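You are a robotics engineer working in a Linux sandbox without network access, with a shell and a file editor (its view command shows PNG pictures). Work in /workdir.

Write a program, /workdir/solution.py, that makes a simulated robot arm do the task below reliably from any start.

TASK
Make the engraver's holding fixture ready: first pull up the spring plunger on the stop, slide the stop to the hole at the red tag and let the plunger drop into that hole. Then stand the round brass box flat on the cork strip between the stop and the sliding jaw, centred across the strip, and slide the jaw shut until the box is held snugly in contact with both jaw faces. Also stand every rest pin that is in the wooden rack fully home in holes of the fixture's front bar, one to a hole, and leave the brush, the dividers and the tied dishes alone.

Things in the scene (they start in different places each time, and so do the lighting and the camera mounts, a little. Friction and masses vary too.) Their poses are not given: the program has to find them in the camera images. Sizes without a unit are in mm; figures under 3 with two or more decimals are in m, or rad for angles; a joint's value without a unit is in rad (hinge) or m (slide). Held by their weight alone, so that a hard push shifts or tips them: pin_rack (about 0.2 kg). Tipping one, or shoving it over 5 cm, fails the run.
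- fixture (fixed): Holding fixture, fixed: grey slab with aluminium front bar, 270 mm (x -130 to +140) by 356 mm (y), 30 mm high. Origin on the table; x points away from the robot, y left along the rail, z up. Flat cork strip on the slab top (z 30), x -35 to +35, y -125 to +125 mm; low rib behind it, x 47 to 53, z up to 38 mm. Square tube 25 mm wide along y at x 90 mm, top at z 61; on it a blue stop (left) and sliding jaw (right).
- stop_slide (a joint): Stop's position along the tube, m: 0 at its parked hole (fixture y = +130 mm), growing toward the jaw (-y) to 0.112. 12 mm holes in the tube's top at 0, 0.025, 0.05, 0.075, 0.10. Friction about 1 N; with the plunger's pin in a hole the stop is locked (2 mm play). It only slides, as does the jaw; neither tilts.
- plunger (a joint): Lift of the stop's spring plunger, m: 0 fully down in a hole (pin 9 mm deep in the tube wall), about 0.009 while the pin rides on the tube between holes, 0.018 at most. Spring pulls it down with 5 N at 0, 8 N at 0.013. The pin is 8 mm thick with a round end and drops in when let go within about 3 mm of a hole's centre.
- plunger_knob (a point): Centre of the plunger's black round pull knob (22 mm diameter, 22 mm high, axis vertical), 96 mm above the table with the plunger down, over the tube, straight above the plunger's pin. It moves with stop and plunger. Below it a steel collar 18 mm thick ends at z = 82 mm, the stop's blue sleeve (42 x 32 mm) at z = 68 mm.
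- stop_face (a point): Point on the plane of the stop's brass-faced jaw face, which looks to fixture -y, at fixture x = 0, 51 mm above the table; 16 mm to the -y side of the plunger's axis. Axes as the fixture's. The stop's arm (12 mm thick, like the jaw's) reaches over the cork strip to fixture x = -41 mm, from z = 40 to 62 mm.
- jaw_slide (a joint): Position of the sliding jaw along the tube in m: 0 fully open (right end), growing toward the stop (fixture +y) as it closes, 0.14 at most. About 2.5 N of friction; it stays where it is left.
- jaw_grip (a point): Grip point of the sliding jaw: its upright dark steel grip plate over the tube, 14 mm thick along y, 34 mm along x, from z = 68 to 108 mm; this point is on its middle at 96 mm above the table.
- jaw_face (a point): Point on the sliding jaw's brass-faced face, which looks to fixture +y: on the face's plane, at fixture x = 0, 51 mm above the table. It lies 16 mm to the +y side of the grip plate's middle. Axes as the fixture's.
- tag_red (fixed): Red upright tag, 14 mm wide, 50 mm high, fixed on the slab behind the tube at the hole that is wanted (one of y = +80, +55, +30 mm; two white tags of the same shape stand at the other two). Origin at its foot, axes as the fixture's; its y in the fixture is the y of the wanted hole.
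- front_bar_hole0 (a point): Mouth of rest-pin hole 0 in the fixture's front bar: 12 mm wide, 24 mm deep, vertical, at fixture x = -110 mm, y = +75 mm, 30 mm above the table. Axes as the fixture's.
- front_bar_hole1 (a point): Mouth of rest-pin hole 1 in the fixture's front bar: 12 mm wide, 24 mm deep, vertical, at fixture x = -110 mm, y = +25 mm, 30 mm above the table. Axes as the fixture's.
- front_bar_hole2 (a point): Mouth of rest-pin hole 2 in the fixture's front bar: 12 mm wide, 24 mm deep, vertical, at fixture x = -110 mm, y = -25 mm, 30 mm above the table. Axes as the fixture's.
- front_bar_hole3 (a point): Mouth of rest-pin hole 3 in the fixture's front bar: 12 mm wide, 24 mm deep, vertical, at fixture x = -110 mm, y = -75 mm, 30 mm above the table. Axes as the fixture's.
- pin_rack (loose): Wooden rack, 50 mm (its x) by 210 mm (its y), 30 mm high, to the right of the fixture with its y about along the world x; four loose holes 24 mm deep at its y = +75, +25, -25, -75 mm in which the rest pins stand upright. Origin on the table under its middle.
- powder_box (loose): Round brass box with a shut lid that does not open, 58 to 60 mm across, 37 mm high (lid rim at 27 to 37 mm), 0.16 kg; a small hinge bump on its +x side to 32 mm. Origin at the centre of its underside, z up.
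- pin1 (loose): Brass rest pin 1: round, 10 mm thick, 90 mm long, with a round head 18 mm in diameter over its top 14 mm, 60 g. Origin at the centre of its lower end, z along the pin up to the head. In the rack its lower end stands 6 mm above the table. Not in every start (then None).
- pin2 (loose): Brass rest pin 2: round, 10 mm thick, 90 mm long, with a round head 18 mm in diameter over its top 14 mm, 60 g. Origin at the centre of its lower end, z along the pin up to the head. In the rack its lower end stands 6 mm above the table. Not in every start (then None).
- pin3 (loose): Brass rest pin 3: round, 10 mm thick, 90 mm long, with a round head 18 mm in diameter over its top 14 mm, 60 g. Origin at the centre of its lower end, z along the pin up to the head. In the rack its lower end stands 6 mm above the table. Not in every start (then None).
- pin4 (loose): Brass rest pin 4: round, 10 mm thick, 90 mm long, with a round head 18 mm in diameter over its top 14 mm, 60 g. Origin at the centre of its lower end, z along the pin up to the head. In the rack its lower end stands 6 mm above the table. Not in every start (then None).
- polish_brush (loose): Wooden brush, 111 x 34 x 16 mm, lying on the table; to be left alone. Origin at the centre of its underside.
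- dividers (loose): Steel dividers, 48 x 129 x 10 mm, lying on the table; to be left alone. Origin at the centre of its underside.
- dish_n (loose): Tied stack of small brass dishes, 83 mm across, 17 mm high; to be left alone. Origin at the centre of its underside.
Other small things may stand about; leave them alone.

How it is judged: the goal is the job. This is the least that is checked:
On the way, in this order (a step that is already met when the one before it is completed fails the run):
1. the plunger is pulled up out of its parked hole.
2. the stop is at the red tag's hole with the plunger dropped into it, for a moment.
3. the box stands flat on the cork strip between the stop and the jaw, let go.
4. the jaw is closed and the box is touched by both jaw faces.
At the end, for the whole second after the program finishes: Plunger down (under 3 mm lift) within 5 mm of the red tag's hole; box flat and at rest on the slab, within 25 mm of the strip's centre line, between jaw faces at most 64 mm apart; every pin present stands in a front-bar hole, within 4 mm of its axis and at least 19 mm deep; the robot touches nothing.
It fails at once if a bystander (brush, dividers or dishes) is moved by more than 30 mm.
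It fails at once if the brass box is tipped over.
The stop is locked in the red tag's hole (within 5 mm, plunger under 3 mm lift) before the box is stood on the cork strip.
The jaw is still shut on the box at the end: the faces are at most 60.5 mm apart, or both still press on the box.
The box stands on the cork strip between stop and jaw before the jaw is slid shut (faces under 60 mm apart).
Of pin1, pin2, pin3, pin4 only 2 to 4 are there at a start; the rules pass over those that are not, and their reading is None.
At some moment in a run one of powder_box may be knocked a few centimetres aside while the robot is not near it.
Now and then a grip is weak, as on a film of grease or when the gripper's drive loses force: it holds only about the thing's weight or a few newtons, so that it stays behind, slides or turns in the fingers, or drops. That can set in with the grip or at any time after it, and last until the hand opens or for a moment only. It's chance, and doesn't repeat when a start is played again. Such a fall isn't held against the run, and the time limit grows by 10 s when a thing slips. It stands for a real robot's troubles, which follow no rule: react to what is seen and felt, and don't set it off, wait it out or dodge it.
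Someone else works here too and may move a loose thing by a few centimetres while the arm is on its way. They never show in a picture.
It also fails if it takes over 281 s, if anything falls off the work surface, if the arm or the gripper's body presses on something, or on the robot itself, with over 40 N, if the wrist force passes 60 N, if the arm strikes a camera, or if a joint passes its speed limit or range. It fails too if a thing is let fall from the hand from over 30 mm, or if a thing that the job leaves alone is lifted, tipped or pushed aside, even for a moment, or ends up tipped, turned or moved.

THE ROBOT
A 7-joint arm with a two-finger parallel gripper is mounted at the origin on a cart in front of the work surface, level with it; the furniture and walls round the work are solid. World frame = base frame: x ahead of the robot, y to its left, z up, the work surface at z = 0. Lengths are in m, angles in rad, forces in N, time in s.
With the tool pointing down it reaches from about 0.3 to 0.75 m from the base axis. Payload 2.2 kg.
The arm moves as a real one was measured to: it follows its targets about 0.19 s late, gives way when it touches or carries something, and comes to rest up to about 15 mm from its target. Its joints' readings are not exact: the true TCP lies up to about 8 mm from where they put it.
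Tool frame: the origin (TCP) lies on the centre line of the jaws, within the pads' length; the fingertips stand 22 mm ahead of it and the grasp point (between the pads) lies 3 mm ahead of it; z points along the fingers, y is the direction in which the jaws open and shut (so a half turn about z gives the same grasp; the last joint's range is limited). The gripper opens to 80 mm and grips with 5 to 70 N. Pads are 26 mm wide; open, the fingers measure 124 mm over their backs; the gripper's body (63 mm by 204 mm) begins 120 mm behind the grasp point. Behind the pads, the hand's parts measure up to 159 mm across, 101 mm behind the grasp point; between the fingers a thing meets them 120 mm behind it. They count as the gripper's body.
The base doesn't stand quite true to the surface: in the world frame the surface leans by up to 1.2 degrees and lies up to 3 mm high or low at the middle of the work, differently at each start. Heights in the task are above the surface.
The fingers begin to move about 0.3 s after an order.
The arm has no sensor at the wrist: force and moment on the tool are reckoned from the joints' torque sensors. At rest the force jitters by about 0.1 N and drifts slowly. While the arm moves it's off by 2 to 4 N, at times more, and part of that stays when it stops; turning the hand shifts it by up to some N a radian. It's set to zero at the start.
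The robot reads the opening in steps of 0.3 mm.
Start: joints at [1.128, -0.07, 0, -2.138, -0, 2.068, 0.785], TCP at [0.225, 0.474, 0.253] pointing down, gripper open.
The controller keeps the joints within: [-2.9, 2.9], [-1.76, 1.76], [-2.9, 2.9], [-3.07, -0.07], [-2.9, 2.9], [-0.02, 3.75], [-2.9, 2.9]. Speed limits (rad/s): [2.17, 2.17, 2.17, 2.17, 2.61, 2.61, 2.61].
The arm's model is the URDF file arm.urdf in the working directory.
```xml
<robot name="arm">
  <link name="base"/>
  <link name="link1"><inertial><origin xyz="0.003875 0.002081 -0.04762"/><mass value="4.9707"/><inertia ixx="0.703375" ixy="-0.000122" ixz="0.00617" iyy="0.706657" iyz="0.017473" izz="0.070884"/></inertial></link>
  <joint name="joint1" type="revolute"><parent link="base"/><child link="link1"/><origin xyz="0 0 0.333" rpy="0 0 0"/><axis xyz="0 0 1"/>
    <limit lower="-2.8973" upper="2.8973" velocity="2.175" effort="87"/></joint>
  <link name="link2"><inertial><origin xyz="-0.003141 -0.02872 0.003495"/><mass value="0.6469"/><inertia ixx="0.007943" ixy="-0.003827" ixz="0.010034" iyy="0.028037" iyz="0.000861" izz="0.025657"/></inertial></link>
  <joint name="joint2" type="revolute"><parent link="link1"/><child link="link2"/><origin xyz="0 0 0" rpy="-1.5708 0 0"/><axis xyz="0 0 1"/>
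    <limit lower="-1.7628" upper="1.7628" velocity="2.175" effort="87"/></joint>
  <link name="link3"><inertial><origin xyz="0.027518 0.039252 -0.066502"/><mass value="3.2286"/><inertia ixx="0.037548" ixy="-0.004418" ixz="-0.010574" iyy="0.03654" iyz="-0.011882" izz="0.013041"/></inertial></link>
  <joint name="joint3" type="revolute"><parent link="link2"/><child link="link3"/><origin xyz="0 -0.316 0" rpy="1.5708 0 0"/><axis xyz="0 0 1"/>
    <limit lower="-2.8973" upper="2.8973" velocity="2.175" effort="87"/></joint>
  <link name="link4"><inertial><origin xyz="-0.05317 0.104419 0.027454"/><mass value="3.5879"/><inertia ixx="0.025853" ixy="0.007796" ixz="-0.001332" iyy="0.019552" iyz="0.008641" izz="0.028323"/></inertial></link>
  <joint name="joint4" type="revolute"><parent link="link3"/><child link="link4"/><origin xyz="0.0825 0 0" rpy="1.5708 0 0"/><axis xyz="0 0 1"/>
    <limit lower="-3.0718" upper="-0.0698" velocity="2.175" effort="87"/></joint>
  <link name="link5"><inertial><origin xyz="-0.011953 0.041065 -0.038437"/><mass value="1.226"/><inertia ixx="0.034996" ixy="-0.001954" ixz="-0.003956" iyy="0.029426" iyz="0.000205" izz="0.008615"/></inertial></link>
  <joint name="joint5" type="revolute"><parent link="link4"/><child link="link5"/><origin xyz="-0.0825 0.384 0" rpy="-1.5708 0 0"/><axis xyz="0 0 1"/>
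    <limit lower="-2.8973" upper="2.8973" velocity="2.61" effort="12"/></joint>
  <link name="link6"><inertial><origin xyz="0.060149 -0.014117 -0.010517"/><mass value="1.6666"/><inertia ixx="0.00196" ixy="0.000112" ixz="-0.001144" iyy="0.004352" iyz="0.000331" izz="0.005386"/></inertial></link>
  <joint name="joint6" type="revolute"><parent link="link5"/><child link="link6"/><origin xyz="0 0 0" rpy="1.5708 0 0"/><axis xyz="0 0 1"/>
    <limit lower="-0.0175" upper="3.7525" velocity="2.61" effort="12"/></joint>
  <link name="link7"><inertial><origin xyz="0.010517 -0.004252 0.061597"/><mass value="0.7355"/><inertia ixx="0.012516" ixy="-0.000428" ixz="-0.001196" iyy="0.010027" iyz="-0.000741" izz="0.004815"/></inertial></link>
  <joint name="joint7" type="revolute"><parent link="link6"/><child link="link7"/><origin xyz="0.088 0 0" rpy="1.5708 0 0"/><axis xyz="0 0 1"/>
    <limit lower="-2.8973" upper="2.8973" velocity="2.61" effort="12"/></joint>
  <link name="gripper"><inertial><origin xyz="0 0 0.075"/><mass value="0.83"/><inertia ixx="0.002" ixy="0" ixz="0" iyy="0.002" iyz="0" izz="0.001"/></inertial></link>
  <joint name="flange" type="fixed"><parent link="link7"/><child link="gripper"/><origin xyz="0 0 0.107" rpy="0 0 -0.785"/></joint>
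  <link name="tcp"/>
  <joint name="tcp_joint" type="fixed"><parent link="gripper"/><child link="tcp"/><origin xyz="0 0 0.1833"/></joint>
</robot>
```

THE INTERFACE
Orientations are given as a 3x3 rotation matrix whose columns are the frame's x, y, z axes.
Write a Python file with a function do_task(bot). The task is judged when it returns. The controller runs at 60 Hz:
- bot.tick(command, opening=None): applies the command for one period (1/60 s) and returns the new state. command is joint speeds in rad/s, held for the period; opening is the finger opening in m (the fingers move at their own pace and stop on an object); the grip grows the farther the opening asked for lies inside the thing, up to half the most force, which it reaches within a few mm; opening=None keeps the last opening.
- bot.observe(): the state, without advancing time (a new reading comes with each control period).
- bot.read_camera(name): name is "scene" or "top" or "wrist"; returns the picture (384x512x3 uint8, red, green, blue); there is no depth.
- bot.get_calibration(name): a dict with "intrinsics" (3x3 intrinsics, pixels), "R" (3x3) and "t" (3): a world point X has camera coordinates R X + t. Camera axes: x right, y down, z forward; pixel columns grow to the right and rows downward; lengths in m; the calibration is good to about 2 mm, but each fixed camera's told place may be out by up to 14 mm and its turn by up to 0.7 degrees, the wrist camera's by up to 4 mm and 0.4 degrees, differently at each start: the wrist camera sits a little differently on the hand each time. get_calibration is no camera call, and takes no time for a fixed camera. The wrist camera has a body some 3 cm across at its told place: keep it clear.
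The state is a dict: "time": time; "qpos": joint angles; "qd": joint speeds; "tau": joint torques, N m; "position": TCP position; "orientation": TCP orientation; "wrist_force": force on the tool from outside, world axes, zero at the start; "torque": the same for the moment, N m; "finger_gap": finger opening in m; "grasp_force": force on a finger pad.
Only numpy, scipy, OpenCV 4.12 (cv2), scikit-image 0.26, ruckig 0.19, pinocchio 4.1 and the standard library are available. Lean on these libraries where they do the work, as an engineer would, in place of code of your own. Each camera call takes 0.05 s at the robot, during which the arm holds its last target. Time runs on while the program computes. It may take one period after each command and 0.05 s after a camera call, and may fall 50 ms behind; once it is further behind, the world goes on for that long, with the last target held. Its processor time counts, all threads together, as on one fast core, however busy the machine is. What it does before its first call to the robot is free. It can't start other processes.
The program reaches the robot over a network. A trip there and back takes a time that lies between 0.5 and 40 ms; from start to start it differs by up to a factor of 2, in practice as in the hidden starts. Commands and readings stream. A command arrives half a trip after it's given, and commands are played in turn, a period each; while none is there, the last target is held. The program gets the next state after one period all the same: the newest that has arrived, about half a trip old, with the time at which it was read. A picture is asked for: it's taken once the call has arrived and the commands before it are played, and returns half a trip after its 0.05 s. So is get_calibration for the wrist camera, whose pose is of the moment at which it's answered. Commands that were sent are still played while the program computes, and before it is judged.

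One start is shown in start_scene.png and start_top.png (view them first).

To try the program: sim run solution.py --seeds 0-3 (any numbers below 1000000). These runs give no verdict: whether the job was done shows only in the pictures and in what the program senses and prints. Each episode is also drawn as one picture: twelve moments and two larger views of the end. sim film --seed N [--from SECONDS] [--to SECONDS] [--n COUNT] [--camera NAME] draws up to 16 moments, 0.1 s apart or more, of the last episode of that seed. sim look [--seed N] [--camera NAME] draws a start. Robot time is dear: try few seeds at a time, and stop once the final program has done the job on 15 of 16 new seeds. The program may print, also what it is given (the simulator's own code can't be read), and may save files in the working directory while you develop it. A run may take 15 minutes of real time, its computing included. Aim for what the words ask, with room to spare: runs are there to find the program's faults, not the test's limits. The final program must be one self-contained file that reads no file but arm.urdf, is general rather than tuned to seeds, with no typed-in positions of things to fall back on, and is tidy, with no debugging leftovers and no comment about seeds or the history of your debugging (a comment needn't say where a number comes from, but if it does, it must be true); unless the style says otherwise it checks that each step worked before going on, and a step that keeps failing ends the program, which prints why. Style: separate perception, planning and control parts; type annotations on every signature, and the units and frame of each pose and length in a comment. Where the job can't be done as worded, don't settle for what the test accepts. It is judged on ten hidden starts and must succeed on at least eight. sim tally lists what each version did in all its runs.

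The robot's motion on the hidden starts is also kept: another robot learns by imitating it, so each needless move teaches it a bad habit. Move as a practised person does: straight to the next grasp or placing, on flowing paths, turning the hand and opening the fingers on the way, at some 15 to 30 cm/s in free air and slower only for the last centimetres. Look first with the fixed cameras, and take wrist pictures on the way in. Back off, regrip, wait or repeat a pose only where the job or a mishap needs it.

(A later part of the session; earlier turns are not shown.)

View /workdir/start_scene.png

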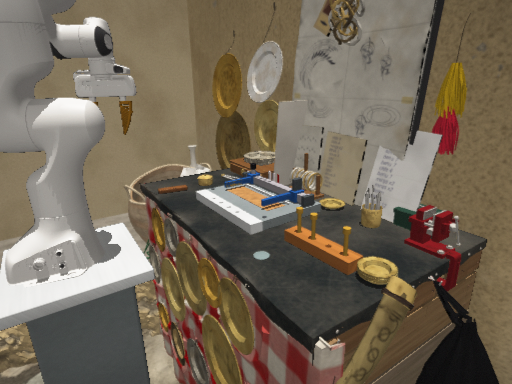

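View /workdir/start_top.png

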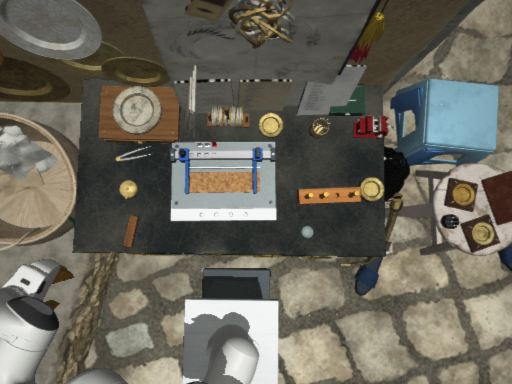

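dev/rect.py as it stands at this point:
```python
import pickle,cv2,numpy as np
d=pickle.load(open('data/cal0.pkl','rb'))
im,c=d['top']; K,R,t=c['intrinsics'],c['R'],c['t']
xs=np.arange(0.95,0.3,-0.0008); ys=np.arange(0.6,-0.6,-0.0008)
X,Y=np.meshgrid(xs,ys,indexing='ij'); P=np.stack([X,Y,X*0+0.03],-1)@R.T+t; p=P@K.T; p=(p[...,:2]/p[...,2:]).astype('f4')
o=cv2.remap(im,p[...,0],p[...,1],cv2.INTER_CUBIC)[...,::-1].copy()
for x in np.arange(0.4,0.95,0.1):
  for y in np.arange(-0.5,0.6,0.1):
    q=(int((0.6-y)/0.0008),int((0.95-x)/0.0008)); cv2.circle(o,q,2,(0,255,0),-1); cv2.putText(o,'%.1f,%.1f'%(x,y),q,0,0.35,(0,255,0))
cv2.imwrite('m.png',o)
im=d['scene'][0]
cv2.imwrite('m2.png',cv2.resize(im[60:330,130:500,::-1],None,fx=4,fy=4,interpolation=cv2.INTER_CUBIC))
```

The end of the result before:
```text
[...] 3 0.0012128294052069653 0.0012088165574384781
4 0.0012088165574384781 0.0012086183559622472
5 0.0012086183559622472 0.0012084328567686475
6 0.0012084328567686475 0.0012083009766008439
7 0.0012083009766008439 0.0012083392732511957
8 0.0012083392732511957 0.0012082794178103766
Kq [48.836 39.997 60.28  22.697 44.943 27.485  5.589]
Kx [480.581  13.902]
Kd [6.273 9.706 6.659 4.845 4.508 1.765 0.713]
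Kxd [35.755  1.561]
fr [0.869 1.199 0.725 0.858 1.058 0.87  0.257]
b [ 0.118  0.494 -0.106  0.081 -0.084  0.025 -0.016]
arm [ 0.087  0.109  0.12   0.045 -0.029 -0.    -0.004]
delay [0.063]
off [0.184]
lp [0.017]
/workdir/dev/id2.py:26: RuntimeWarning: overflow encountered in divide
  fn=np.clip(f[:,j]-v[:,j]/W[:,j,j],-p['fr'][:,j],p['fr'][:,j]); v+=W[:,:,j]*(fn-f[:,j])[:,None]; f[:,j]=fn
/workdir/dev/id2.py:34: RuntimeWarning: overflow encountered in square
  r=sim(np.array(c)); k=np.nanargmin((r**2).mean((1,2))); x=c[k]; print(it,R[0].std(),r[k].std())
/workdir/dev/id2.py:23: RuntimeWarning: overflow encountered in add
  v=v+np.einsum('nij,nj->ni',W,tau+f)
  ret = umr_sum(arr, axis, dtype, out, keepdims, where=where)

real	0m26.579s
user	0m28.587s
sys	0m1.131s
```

```bash
cd /workdir; cat > dev/z.py <<'E'
import pickle,cv2,numpy as np,sys
log,pics=pickle.load(open('data/ex1.pkl','rb'))
P={p[0]:p for p in pics}
def c(n,x,y): return cv2.resize(P[n][1][y:y+110,x:x+160,::-1],None,fx=4,fy=4,interpolation=cv2.INTER_NEAREST)
cv2.imwrite('m.png',np.vstack([np.hstack([c('box2',200,170),c('bar0',200,150),c('rack1',240,140)]),np.hstack([c('knob',230,150),c('jaw',200,170),c('rack2',200,130)]),np.hstack([c('cork',200,150),c('bar1',200,130),c('cork',340,110)])]))
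im=P['rack1'][1]
for n,(x,y) in dict(head=(305,200),rack=(340,175),finger=(200,280),shaft=(297,186),cork=(60,180),blue=(165,170),bar=(20,278),slab=(100,120)).items(): print(n,im[y,x],im[y-1:y+2,x-1:x+2].std((0,1)).round(1))
E
python dev/z.py
```

View /workdir/m.png

```text
head [248 204  96] [0.7 2.2 1.4]
rack [226 144  82] [1.4 1.4 1.6]
finger [140 101  33] [1.  1.1 1.1]
shaft [120  87  45] [2.3 1.5 2. ]
cork [255 237 155] [0.5 3.6 4. ]
blue [ 82 141 226] [1.3 1.9 1.8]
bar [241 244 237] [0.7 0.6 0.8]
slab [182 186 192] [1.3 1.2 1.3]
```

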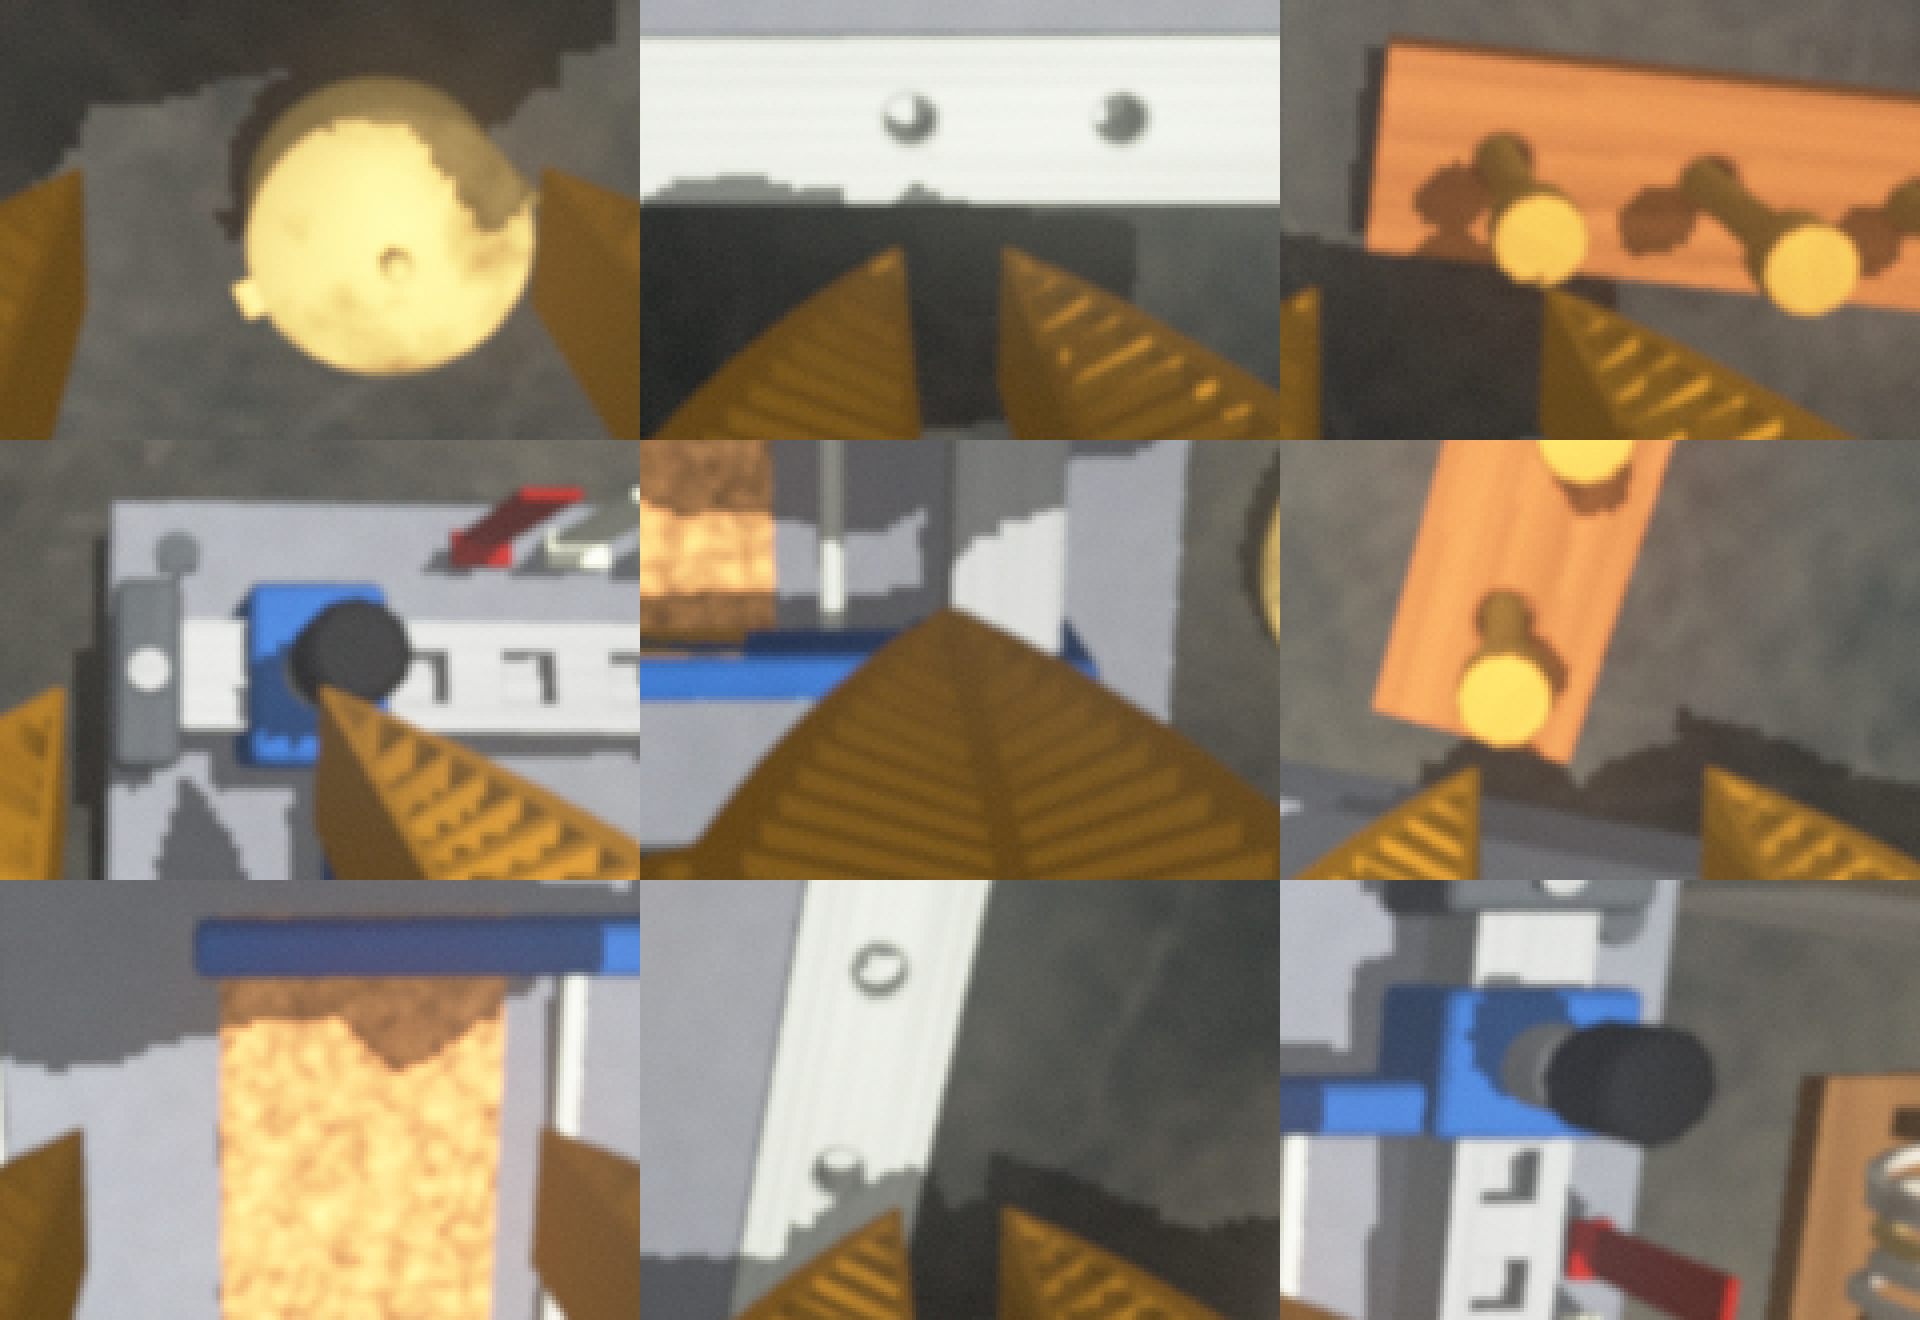

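```bash
cd /workdir; mkdir -p data/look; time (for s in $(seq 0 47); do f=$(sim look --seed $s --camera wrist | cut -d' ' -f2); mv $f data/look/w$s.png; f=$(sim look --seed $s --camera top | cut -d' ' -f2); mv $f data/look/t$s.png; done); python -c "
import cv2,numpy as np
ims=[cv2.imread(f'data/look/w{i}.png') for i in range(48)]
a=cv2.resize(np.mean(ims,0).astype('u1')[180:],None,fx=3,fy=3,interpolation=cv2.INTER_CUBIC)
cv2.imwrite('m.png',np.vstack([a]+[np.hstack([i[180:] for i in ims[k:k+3]]) for k in range(0,15,3)]))
ims=[cv2.imread(f'data/look/t{i}.png')[105:265,85:405] for i in range(48)]
cv2.imwrite('m2.png',np.vstack([np.hstack(ims[k:k+6]) for k in range(0,48,6)]))
"
```

View /workdir/m.png

View /workdir/m2.png

```text

real	5m31.327s
user	0m5.107s
sys	0m1.957s
```

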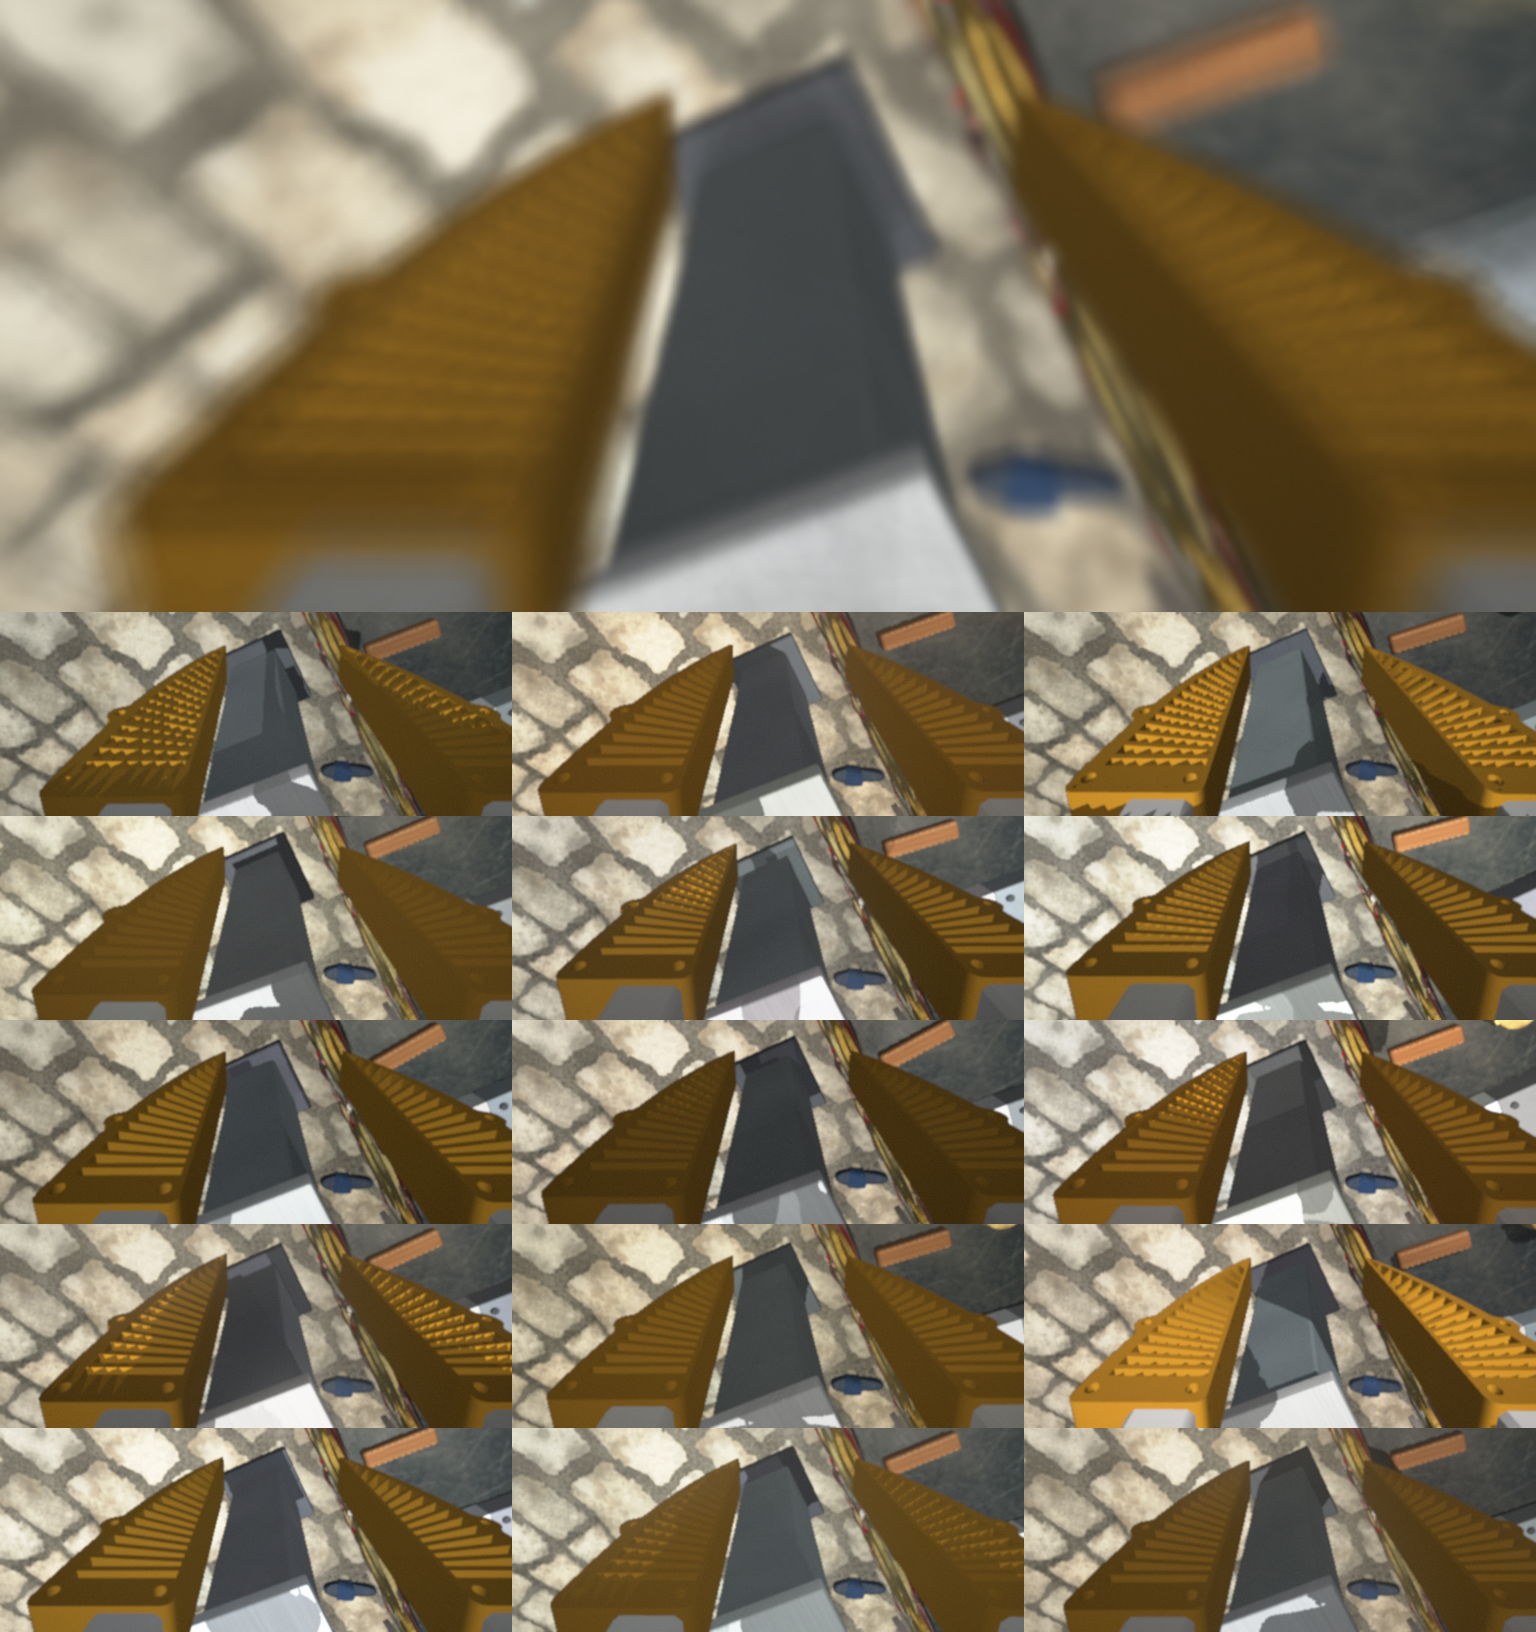

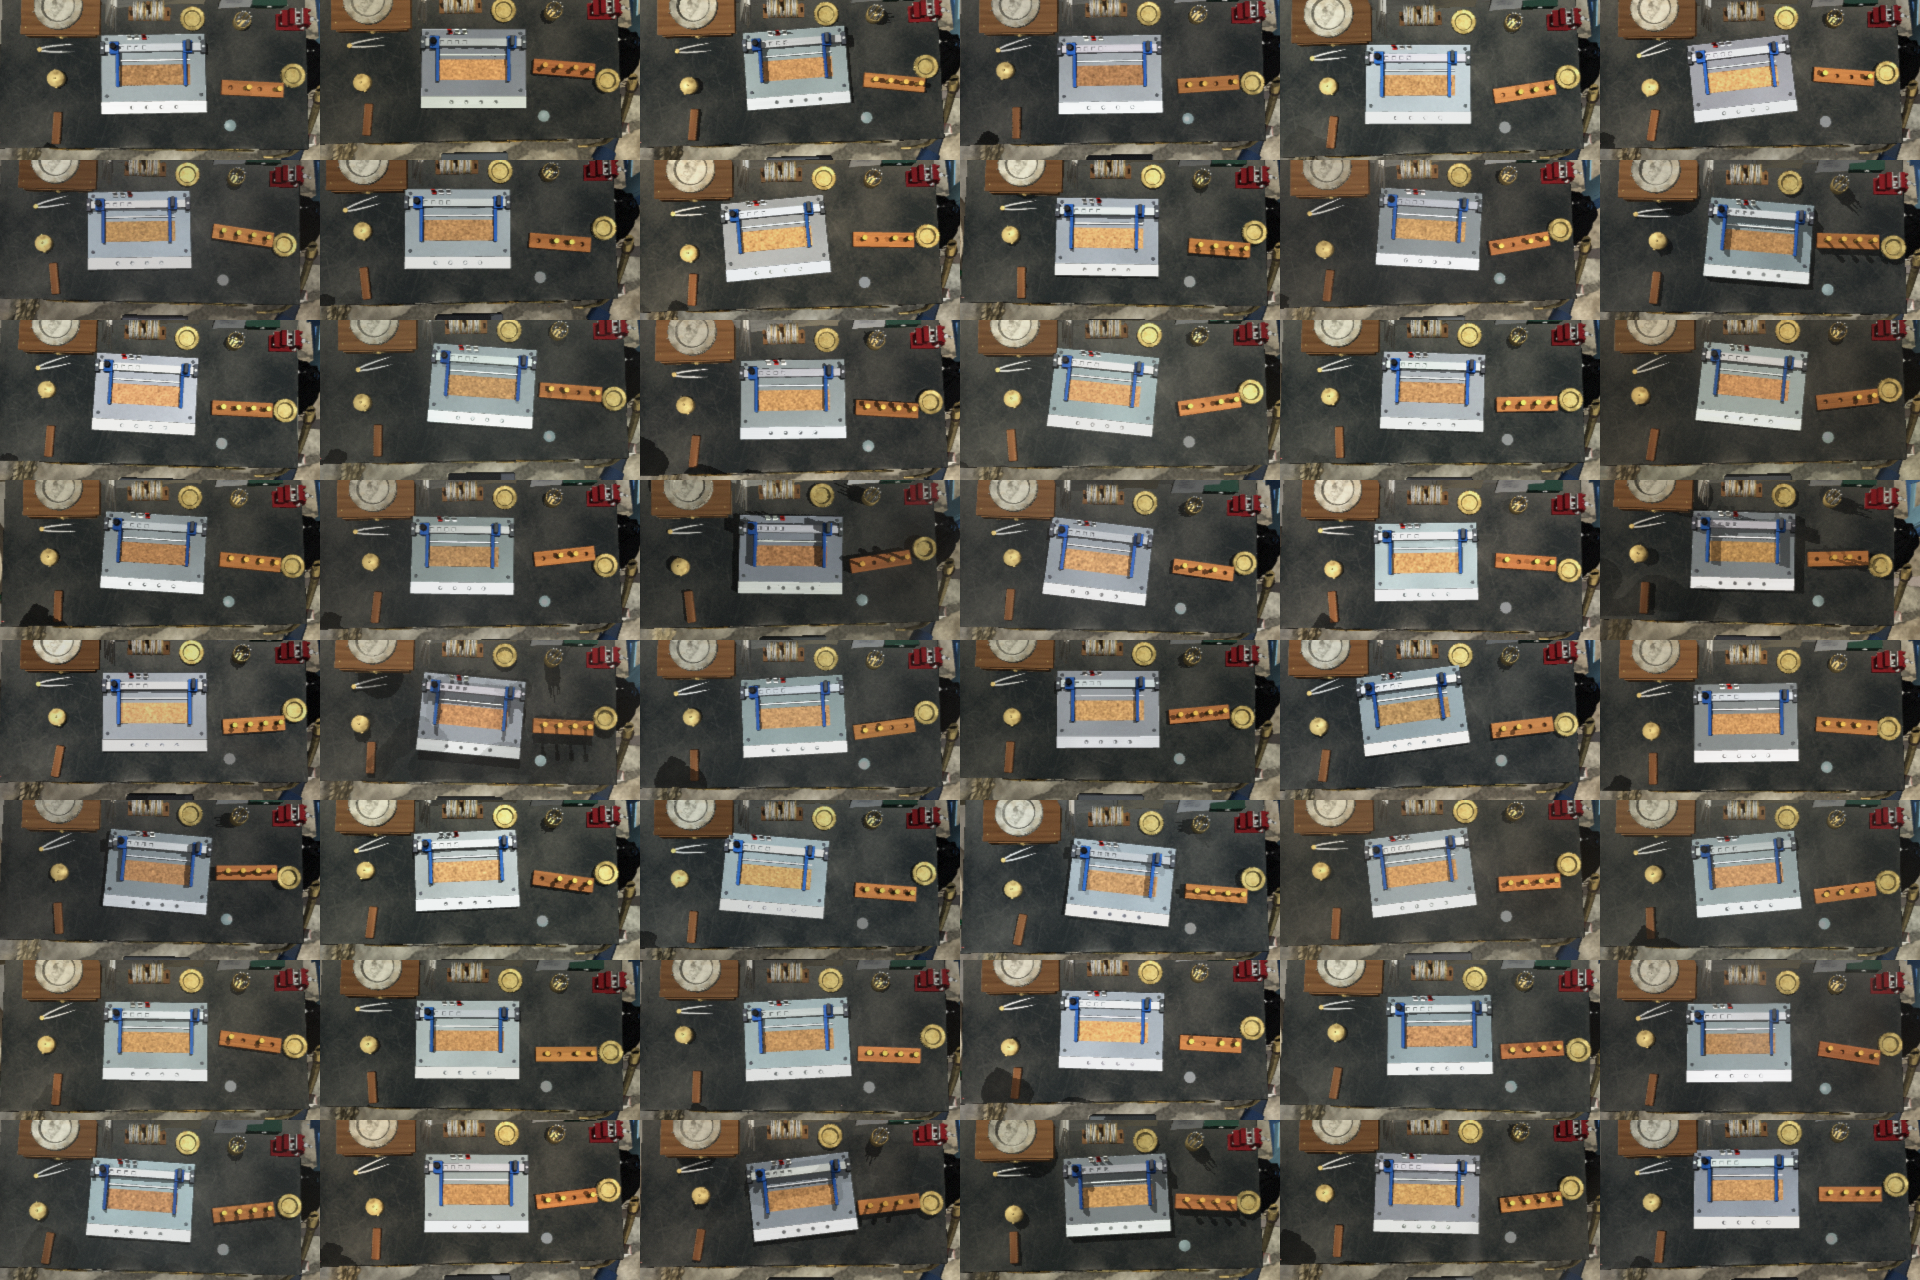

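```bash
cd /workdir; cat > dev/fing.py <<'E'
import pickle,cv2,numpy as np
from scipy.optimize import least_squares
from scipy.spatial.transform import Rotation as Ro
np.set_printoptions(precision=2,suppress=True,linewidth=170)
d=pickle.load(open('data/cal0.pkl','rb')); s=d['s']; c=d['wrist'][1]; K=c['intrinsics']
Rc=s['orientation'].T@c['R'].T; pc=s['orientation'].T@(-c['R'].T@c['t']-s['position'])*1e3
log,pics=pickle.load(open('data/ex1.pkl','rb'))
def ray(u,v): return Rc@np.linalg.solve(K,[u,v,1])
ims=[cv2.imread(f'data/look/w{i}.png')[...,::-1].astype('f4') for i in range(48)]
f=np.mean([((i[...,0]-2.2*i[...,2])>0) for i in ims],0)
o=cv2.resize((f[190:]*255).astype('u1'),None,fx=3,fy=3); o=cv2.cvtColor(o,cv2.COLOR_GRAY2BGR)
cs,_=cv2.findContours((f>.5).astype('u1'),cv2.RETR_EXTERNAL,cv2.CHAIN_APPROX_NONE)
for cc in cs:
    if len(cc)<200: continue
    for u,v in cv2.approxPolyDP(cc,1.2,True)[:,0]:
        r=ray(u,v); sg=-1 if u<280 else 1
        print(u,v,'on inner',pc+r*(sg*40.3-pc[1])/r[1],'on x=13',pc+r*(13-pc[0])/r[0],'on x=7.5',pc+r*(7.5-pc[0])/r[0])
        cv2.circle(o,(u*3+1,(v-190)*3+1),3,(0,0,255),-1); cv2.putText(o,f'{u},{v}',(u*3,(v-190)*3),0,.4,(0,200,0))
P={p[0]:p for p in pics}
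cv2.imwrite('m.png',np.vstack([o]+[cv2.resize(P[k][1][190:,:,::-1],None,fx=3,fy=3,interpolation=cv2.INTER_CUBIC) for k in('box','rack0')]))
E
python dev/fing.py
```

View /workdir/m.png

```text
222 215 on inner [ 13.23 -40.3    8.26] on x=13 [ 13.   -40.38   8.91] on x=7.5 [  7.5  -42.32  24.1 ]
217 214 on inner [ 21.9  -40.3  -14.01] on x=13 [ 13.   -43.93  10.85] on x=7.5 [  7.5  -46.18  26.21]
199 222 on inner [ 36.01 -40.3  -62.6 ] on x=13 [ 13.   -53.05  -3.68] on x=7.5 [  7.5  -56.09  10.4 ]
156 247 on inner [  47.78  -40.3  -107.77] on x=13 [ 13.   -67.73 -37.57] on x=7.5 [  7.5  -72.07 -26.47]
125 270 on inner [  50.64  -40.3  -122.06] on x=13 [ 13.   -73.4  -58.98] on x=7.5 [  7.5  -78.24 -49.76]
110 274 on inner [  52.62  -40.3  -126.52] on x=13 [ 13.   -78.16 -62.06] on x=7.5 [  7.5  -83.42 -53.12]
105 279 on inner [  52.68  -40.3  -127.94] on x=13 [ 13.   -78.31 -65.71] on x=7.5 [  7.5  -83.58 -57.08]
102 289 on inner [  51.74  -40.3  -129.  ] on x=13 [ 13.   -75.96 -72.35] on x=7.5 [  7.5  -81.02 -64.31]
75 312 on inner [  52.6   -40.3  -134.92] on x=13 [ 13.   -78.11 -85.05] on x=7.5 [  7.5  -83.36 -78.13]
42 345 on inner [  52.87  -40.3  -140.24] on x=13 [ 13.   -78.82 -98.81] on x=7.5 [  7.5  -84.13 -93.09]
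37 360 on inner [  51.94  -40.3  -141.16] on x=13 [  13.    -76.42 -103.83] on x=7.5 [  7.5  -81.53 -98.55]
42 383 on inner [  49.1   -40.3  -141.23] on x=13 [  13.    -70.2  -110.43] on x=7.5 [   7.5   -74.75 -105.73]
84 383 on inner [  42.62  -40.3  -135.71] on x=13 [  13.    -60.01 -110.43] on x=7.5 [   7.5   -63.67 -105.74]
94 368 on inner [  42.55  -40.3  -133.45] on x=13 [  13.    -59.92 -106.27] on x=7.5 [   7.5   -63.57 -101.21]
109 362 on inner [  40.04  -40.3  -130.12] on x=13 [  13.    -56.98 -104.46] on x=7.5 [  7.5  -60.38 -99.24]
151 362 on inner [  25.77  -40.3  -116.58] on x=13 [  13.    -45.92 -104.47] on x=7.5 [  7.5  -48.34 -99.25]
157 364 on inner [  22.3   -40.3  -113.81] on x=13 [  13.    -44.12 -105.08] on x=7.5 [  7.5  -46.39 -99.92]
165 371 on inner [  15.95  -40.3  -109.82] on x=13 [  13.    -41.38 -107.15] on x=7.5 [   7.5   -43.4  -102.17]
167 383 on inner [  11.72  -40.3  -109.35] on x=13 [  13.    -39.86 -110.45] on x=7.5 [   7.5   -41.75 -105.75]
189 383 on inner [ -9.44 -40.3  -91.31] on x=13 [  13.    -34.52 -110.45] on x=7.5 [   7.5   -35.94 -105.76]
196 349 on inner [ -7.32 -40.3  -79.58] on x=13 [  13.    -34.93 -100.23] on x=7.5 [  7.5  -36.38 -94.64]
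205 319 on inner [ -9.5  -40.3  -61.23] on x=13 [ 13.   -34.51 -88.37] on x=7.5 [  7.5  -35.92 -81.73]
209 296 on inner [ -6.32 -40.3  -49.63] on x=13 [ 13.   -35.13 -76.58] on x=7.5 [  7.5  -36.6  -68.91]
222 249 on inner [ -8.35 -40.3    2.63] on x=13 [ 13.   -34.73 -39.73] on x=7.5 [  7.5  -36.16 -28.82]
311 173 on inner [ 18.18  40.3  124.37] on x=13 [ 13.   45.6 150.4] on x=7.5 [  7.5   51.24 178.04]
312 176 on inner [ 16.19  40.3  118.48] on x=13 [ 13.    43.45 133.64] on x=7.5 [  7.5   48.89 159.8 ]
320 182 on inner [18.27 40.3  82.13] on x=13 [ 13.    45.7  104.75] on x=7.5 [  7.5   51.34 128.37]
323 196 on inner [ 9.06 40.3  68.1 ] on x=13 [13.   36.82 54.35] on x=7.5 [ 7.5  41.68 73.54]
337 226 on inner [-0.4 40.3 22.8] on x=13 [ 13.    29.94 -10.12] on x=7.5 [ 7.5  34.19  3.4 ]
338 242 on inner [-10.47  40.3   17.64] on x=13 [ 13.    24.28 -31.87] on x=7.5 [  7.5   28.03 -20.26]
341 250 on inner [-12.75  40.3    9.88] on x=13 [ 13.    23.17 -40.78] on x=7.5 [  7.5   26.83 -29.96]
351 263 on inner [-11.23  40.3  -10.33] on x=13 [ 13.    23.9  -53.19] on x=7.5 [  7.5   27.62 -43.46]
356 275 on inner [-13.69  40.3  -19.74] on x=13 [ 13.    22.74 -62.83] on x=7.5 [  7.5   26.36 -53.95]
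369 293 on inner [-12.47  40.3  -38.6 ] on x=13 [ 13.    23.31 -74.83] on x=7.5 [  7.5   26.98 -67.  ]
425 383 on inner [-13.51  40.3  -87.89] on x=13 [  13.     22.82 -110.49] on x=7.5 [   7.5    26.44 -105.8 ]
471 383 on inner [   5.48   40.3  -104.09] on x=13 [  13.     34.   -110.49] on x=7.5 [   7.5    38.61 -105.81]
474 372 on inner [   9.3    40.3  -104.16] on x=13 [  13.     37.02 -107.49] on x=7.5 [   7.5    41.9  -102.53]
481 365 on inner [  13.12   40.3  -105.54] on x=13 [  13.     40.41 -105.43] on x=7.5 [   7.5    45.58 -100.3 ]
487 365 on inner [  14.73   40.3  -107.05] on x=13 [  13.     41.97 -105.43] on x=7.5 [   7.5    47.29 -100.3 ]
493 362 on inner [  16.99   40.3  -108.3 ] on x=13 [  13.     44.3  -104.52] on x=7.5 [  7.5   49.81 -99.31]
511 362 on inner [  21.11   40.3  -112.21] on x=13 [  13.     49.05 -104.52] on x=7.5 [  7.5   54.98 -99.31]
511 295 on inner [  35.99   40.3  -108.29] on x=13 [ 13.    74.43 -76.03] on x=7.5 [  7.5   82.6  -68.31]
502 290 on inner [  35.69   40.3  -105.96] on x=13 [ 13.    73.75 -73.02] on x=7.5 [  7.5   81.85 -65.03]
498 286 on inner [  35.97   40.3  -104.75] on x=13 [ 13.    74.4  -70.48] on x=7.5 [  7.5   82.56 -62.27]
497 282 on inner [  36.75   40.3  -104.26] on x=13 [ 13.    76.25 -67.82] on x=7.5 [  7.5   84.58 -59.38]
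487 275 on inner [  36.79   40.3  -101.24] on x=13 [ 13.    76.35 -62.84] on x=7.5 [  7.5   84.68 -53.96]
466 269 on inner [ 34.54  40.3  -94.57] on x=13 [ 13.    71.15 -58.2 ] on x=7.5 [  7.5   79.03 -48.92]
409 239 on inner [ 30.4   40.3  -65.94] on x=13 [ 13.    62.94 -28.22] on x=7.5 [  7.5   70.1  -16.29]
381 227 on inner [ 25.76  40.3  -42.69] on x=13 [ 13.    55.35 -11.65] on x=7.5 [ 7.5  61.84  1.73]
378 221 on inner [ 27.32  40.3  -38.99] on x=13 [13.   57.73 -1.94] on x=7.5 [ 7.5  64.43 12.3 ]
375 221 on inner [ 26.11  40.3  -35.86] on x=13 [13.   55.87 -1.94] on x=7.5 [ 7.5 62.4 12.3]
375 218 on inner [ 27.53  40.3  -35.49] on x=13 [13.   58.07  3.35] on x=7.5 [ 7.5  64.8  18.05]
381 217 on inner [ 30.28  40.3  -41.5 ] on x=13 [13.   62.71  5.18] on x=7.5 [ 7.5  69.85 20.05]
382 214 on inner [ 31.98  40.3  -42.11] on x=13 [13.   65.89 10.91] on x=7.5 [ 7.5  73.3  26.28]
388 214 on inner [ 33.95  40.3  -47.62] on x=13 [13.   69.88 10.91] on x=7.5 [ 7.5  77.65 26.28]
391 211 on inner [ 36.13  40.3  -49.86] on x=13 [13.   74.76 17.01] on x=7.5 [ 7.5  82.96 32.91]
399 210 on inner [ 38.72  40.3  -56.1 ] on x=13 [13.   81.32 19.13] on x=7.5 [ 7.5  90.09 35.22]
397 209 on inner [ 38.6   40.3  -54.47] on x=13 [13.   81.   21.29] on x=7.5 [ 7.5  89.74 37.57]
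399 207 on inner [ 39.9   40.3  -55.79] on x=13 [13.   84.64 25.77] on x=7.5 [ 7.5  93.71 42.44]
407 207 on inner [ 41.79  40.3  -61.49] on x=13 [13.   90.39 25.77] on x=7.5 [ 7.5  99.96 42.45]
406 206 on inner [ 41.94  40.3  -60.71] on x=13 [13.   90.88 28.08] on x=7.5 [  7.5  100.5   44.96]
409 202 on inner [ 44.07  40.3  -62.33] on x=13 [13.   98.3  37.88] on x=7.5 [  7.5  108.57  55.62]
410 205 on inner [ 43.17  40.3  -63.28] on x=13 [13.   95.06 30.45] on x=7.5 [  7.5  105.04  47.54]
424 199 on inner [ 47.88  40.3  -71.1 ] on x=13 [ 13.   114.39  45.86] on x=7.5 [  7.5  126.07  64.3 ]
426 200 on inner [ 47.88  40.3  -72.27] on x=13 [ 13.   114.35  43.14] on x=7.5 [  7.5  126.03  61.34]
429 197 on inner [ 49.33  40.3  -73.6 ] on x=13 [ 13.   121.75  51.51] on x=7.5 [  7.5  134.08  70.44]
435 197 on inner [ 50.21  40.3  -76.61] on x=13 [ 13.   126.6   51.51] on x=7.5 [  7.5  139.36  70.45]
437 191 on inner [ 52.37  40.3  -77.08] on x=13 [ 13.   140.09  70.28] on x=7.5 [  7.5  154.03  90.87]
432 191 on inner [ 51.71  40.3  -74.62] on x=13 [ 13.   135.72  70.28] on x=7.5 [  7.5  149.28  90.87]
431 193 on inner [ 50.93  40.3  -74.28] on x=13 [ 13.   130.82  63.69] on x=7.5 [  7.5  143.94  83.7 ]
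429 190 on inner [ 51.62  40.3  -72.99] on x=13 [ 13.   135.17  73.7 ] on x=7.5 [  7.5  148.68  94.59]
428 195 on inner [ 49.84  40.3  -72.9 ] on x=13 [ 13.   124.51  57.44] on x=7.5 [  7.5  137.08  76.9 ]
422 192 on inner [ 49.94  40.3  -69.36] on x=13 [ 13.   125.04  66.93] on x=7.5 [  7.5  137.66  87.23]
422 196 on inner [ 48.57  40.3  -69.72] on x=13 [ 13.   117.79  54.43] on x=7.5 [  7.5  129.77  73.63]
416 194 on inner [ 48.27  40.3  -66.01] on x=13 [ 13.   116.28  60.51] on x=7.5 [  7.5  128.13  80.24]
413 198 on inner [ 46.31  40.3  -64.53] on x=13 [ 13.   107.25  48.64] on x=7.5 [  7.5  118.3   67.32]
410 196 on inner [ 46.48  40.3  -62.41] on x=13 [ 13.   107.97  54.42] on x=7.5 [  7.5  119.09  73.62]
409 199 on inner [ 45.18  40.3  -62.04] on x=13 [ 13.   102.56  45.85] on x=7.5 [  7.5  113.2   64.29]
403 199 on inner [ 43.95  40.3  -57.9 ] on x=13 [13.   97.83 45.84] on x=7.5 [  7.5  108.06  64.28]
404 200 on inner [ 43.78  40.3  -58.72] on x=13 [13.   97.21 43.12] on x=7.5 [  7.5  107.38  61.32]
401 203 on inner [ 41.95  40.3  -56.86] on x=13 [13.   90.93 35.34] on x=7.5 [  7.5  100.55  52.85]
399 200 on inner [ 42.67  40.3  -55.06] on x=13 [13.   93.32 43.12] on x=7.5 [  7.5  103.15  61.32]
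396 203 on inner [ 40.76  40.3  -53.06] on x=13 [13.   87.17 35.34] on x=7.5 [ 7.5  96.46 52.85]
391 203 on inner [ 39.47  40.3  -48.97] on x=13 [13.   83.41 35.33] on x=7.5 [ 7.5  92.37 52.85]
390 206 on inner [ 37.94  40.3  -48.45] on x=13 [13.   79.26 28.08] on x=7.5 [ 7.5  87.85 44.95]
386 205 on inner [ 37.22  40.3  -44.8 ] on x=13 [13.   77.43 30.44] on x=7.5 [ 7.5  85.86 47.52]
381 208 on inner [ 34.34  40.3  -40.42] on x=13 [13.   70.72 23.5 ] on x=7.5 [ 7.5  78.57 39.97]
379 207 on inner [ 34.13  40.3  -38.31] on x=13 [13.   70.28 25.76] on x=7.5 [ 7.5  78.08 42.43]
378 209 on inner [ 32.87  40.3  -37.53] on x=13 [13.   67.65 21.29] on x=7.5 [ 7.5  75.22 37.56]
372 209 on inner [ 30.67  40.3  -31.03] on x=13 [13.   63.44 21.28] on x=7.5 [ 7.5  70.63 37.56]
372 217 on inner [ 26.78  40.3  -32.06] on x=13 [13.   56.9   5.18] on x=7.5 [ 7.5  63.52 20.04]
370 219 on inner [ 24.94  40.3  -30.02] on x=13 [13.   54.16  1.55] on x=7.5 [ 7.5  60.54 16.09]
368 218 on inner [ 24.54  40.3  -27.51] on x=13 [13.   53.59  3.35] on x=7.5 [ 7.5  59.93 18.05]
363 220 on inner [ 21.12  40.3  -21.45] on x=13 [13.   49.06 -0.22] on x=7.5 [ 7.5  55.   14.17]
346 212 on inner [15.92 40.3   6.58] on x=13 [13.   43.17 14.92] on x=7.5 [ 7.5  48.59 30.64]
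337 190 on inner [24.64 40.3  29.42] on x=13 [13.   53.73 73.61] on x=7.5 [ 7.5  60.07 94.49]
333 185 on inner [25.67 40.3  40.35] on x=13 [13.   55.22 92.22] on x=7.5 [  7.5   61.7  114.74]
331 187 on inner [22.85 40.3  45.35] on x=13 [13.   51.28 84.45] on x=7.5 [  7.5   57.41 106.29]
328 186 on inner [21.45 40.3  54.2 ] on x=13 [13.   49.48 88.28] on x=7.5 [  7.5   55.45 110.45]
319 176 on inner [22.72 40.3  87.41] on x=13 [ 13.    51.11 133.65] on x=7.5 [  7.5   57.22 159.81]
315 177 on inner [ 18.22  40.3  104.02] on x=13 [ 13.    45.65 128.43] on x=7.5 [  7.5   51.29 154.13]
```

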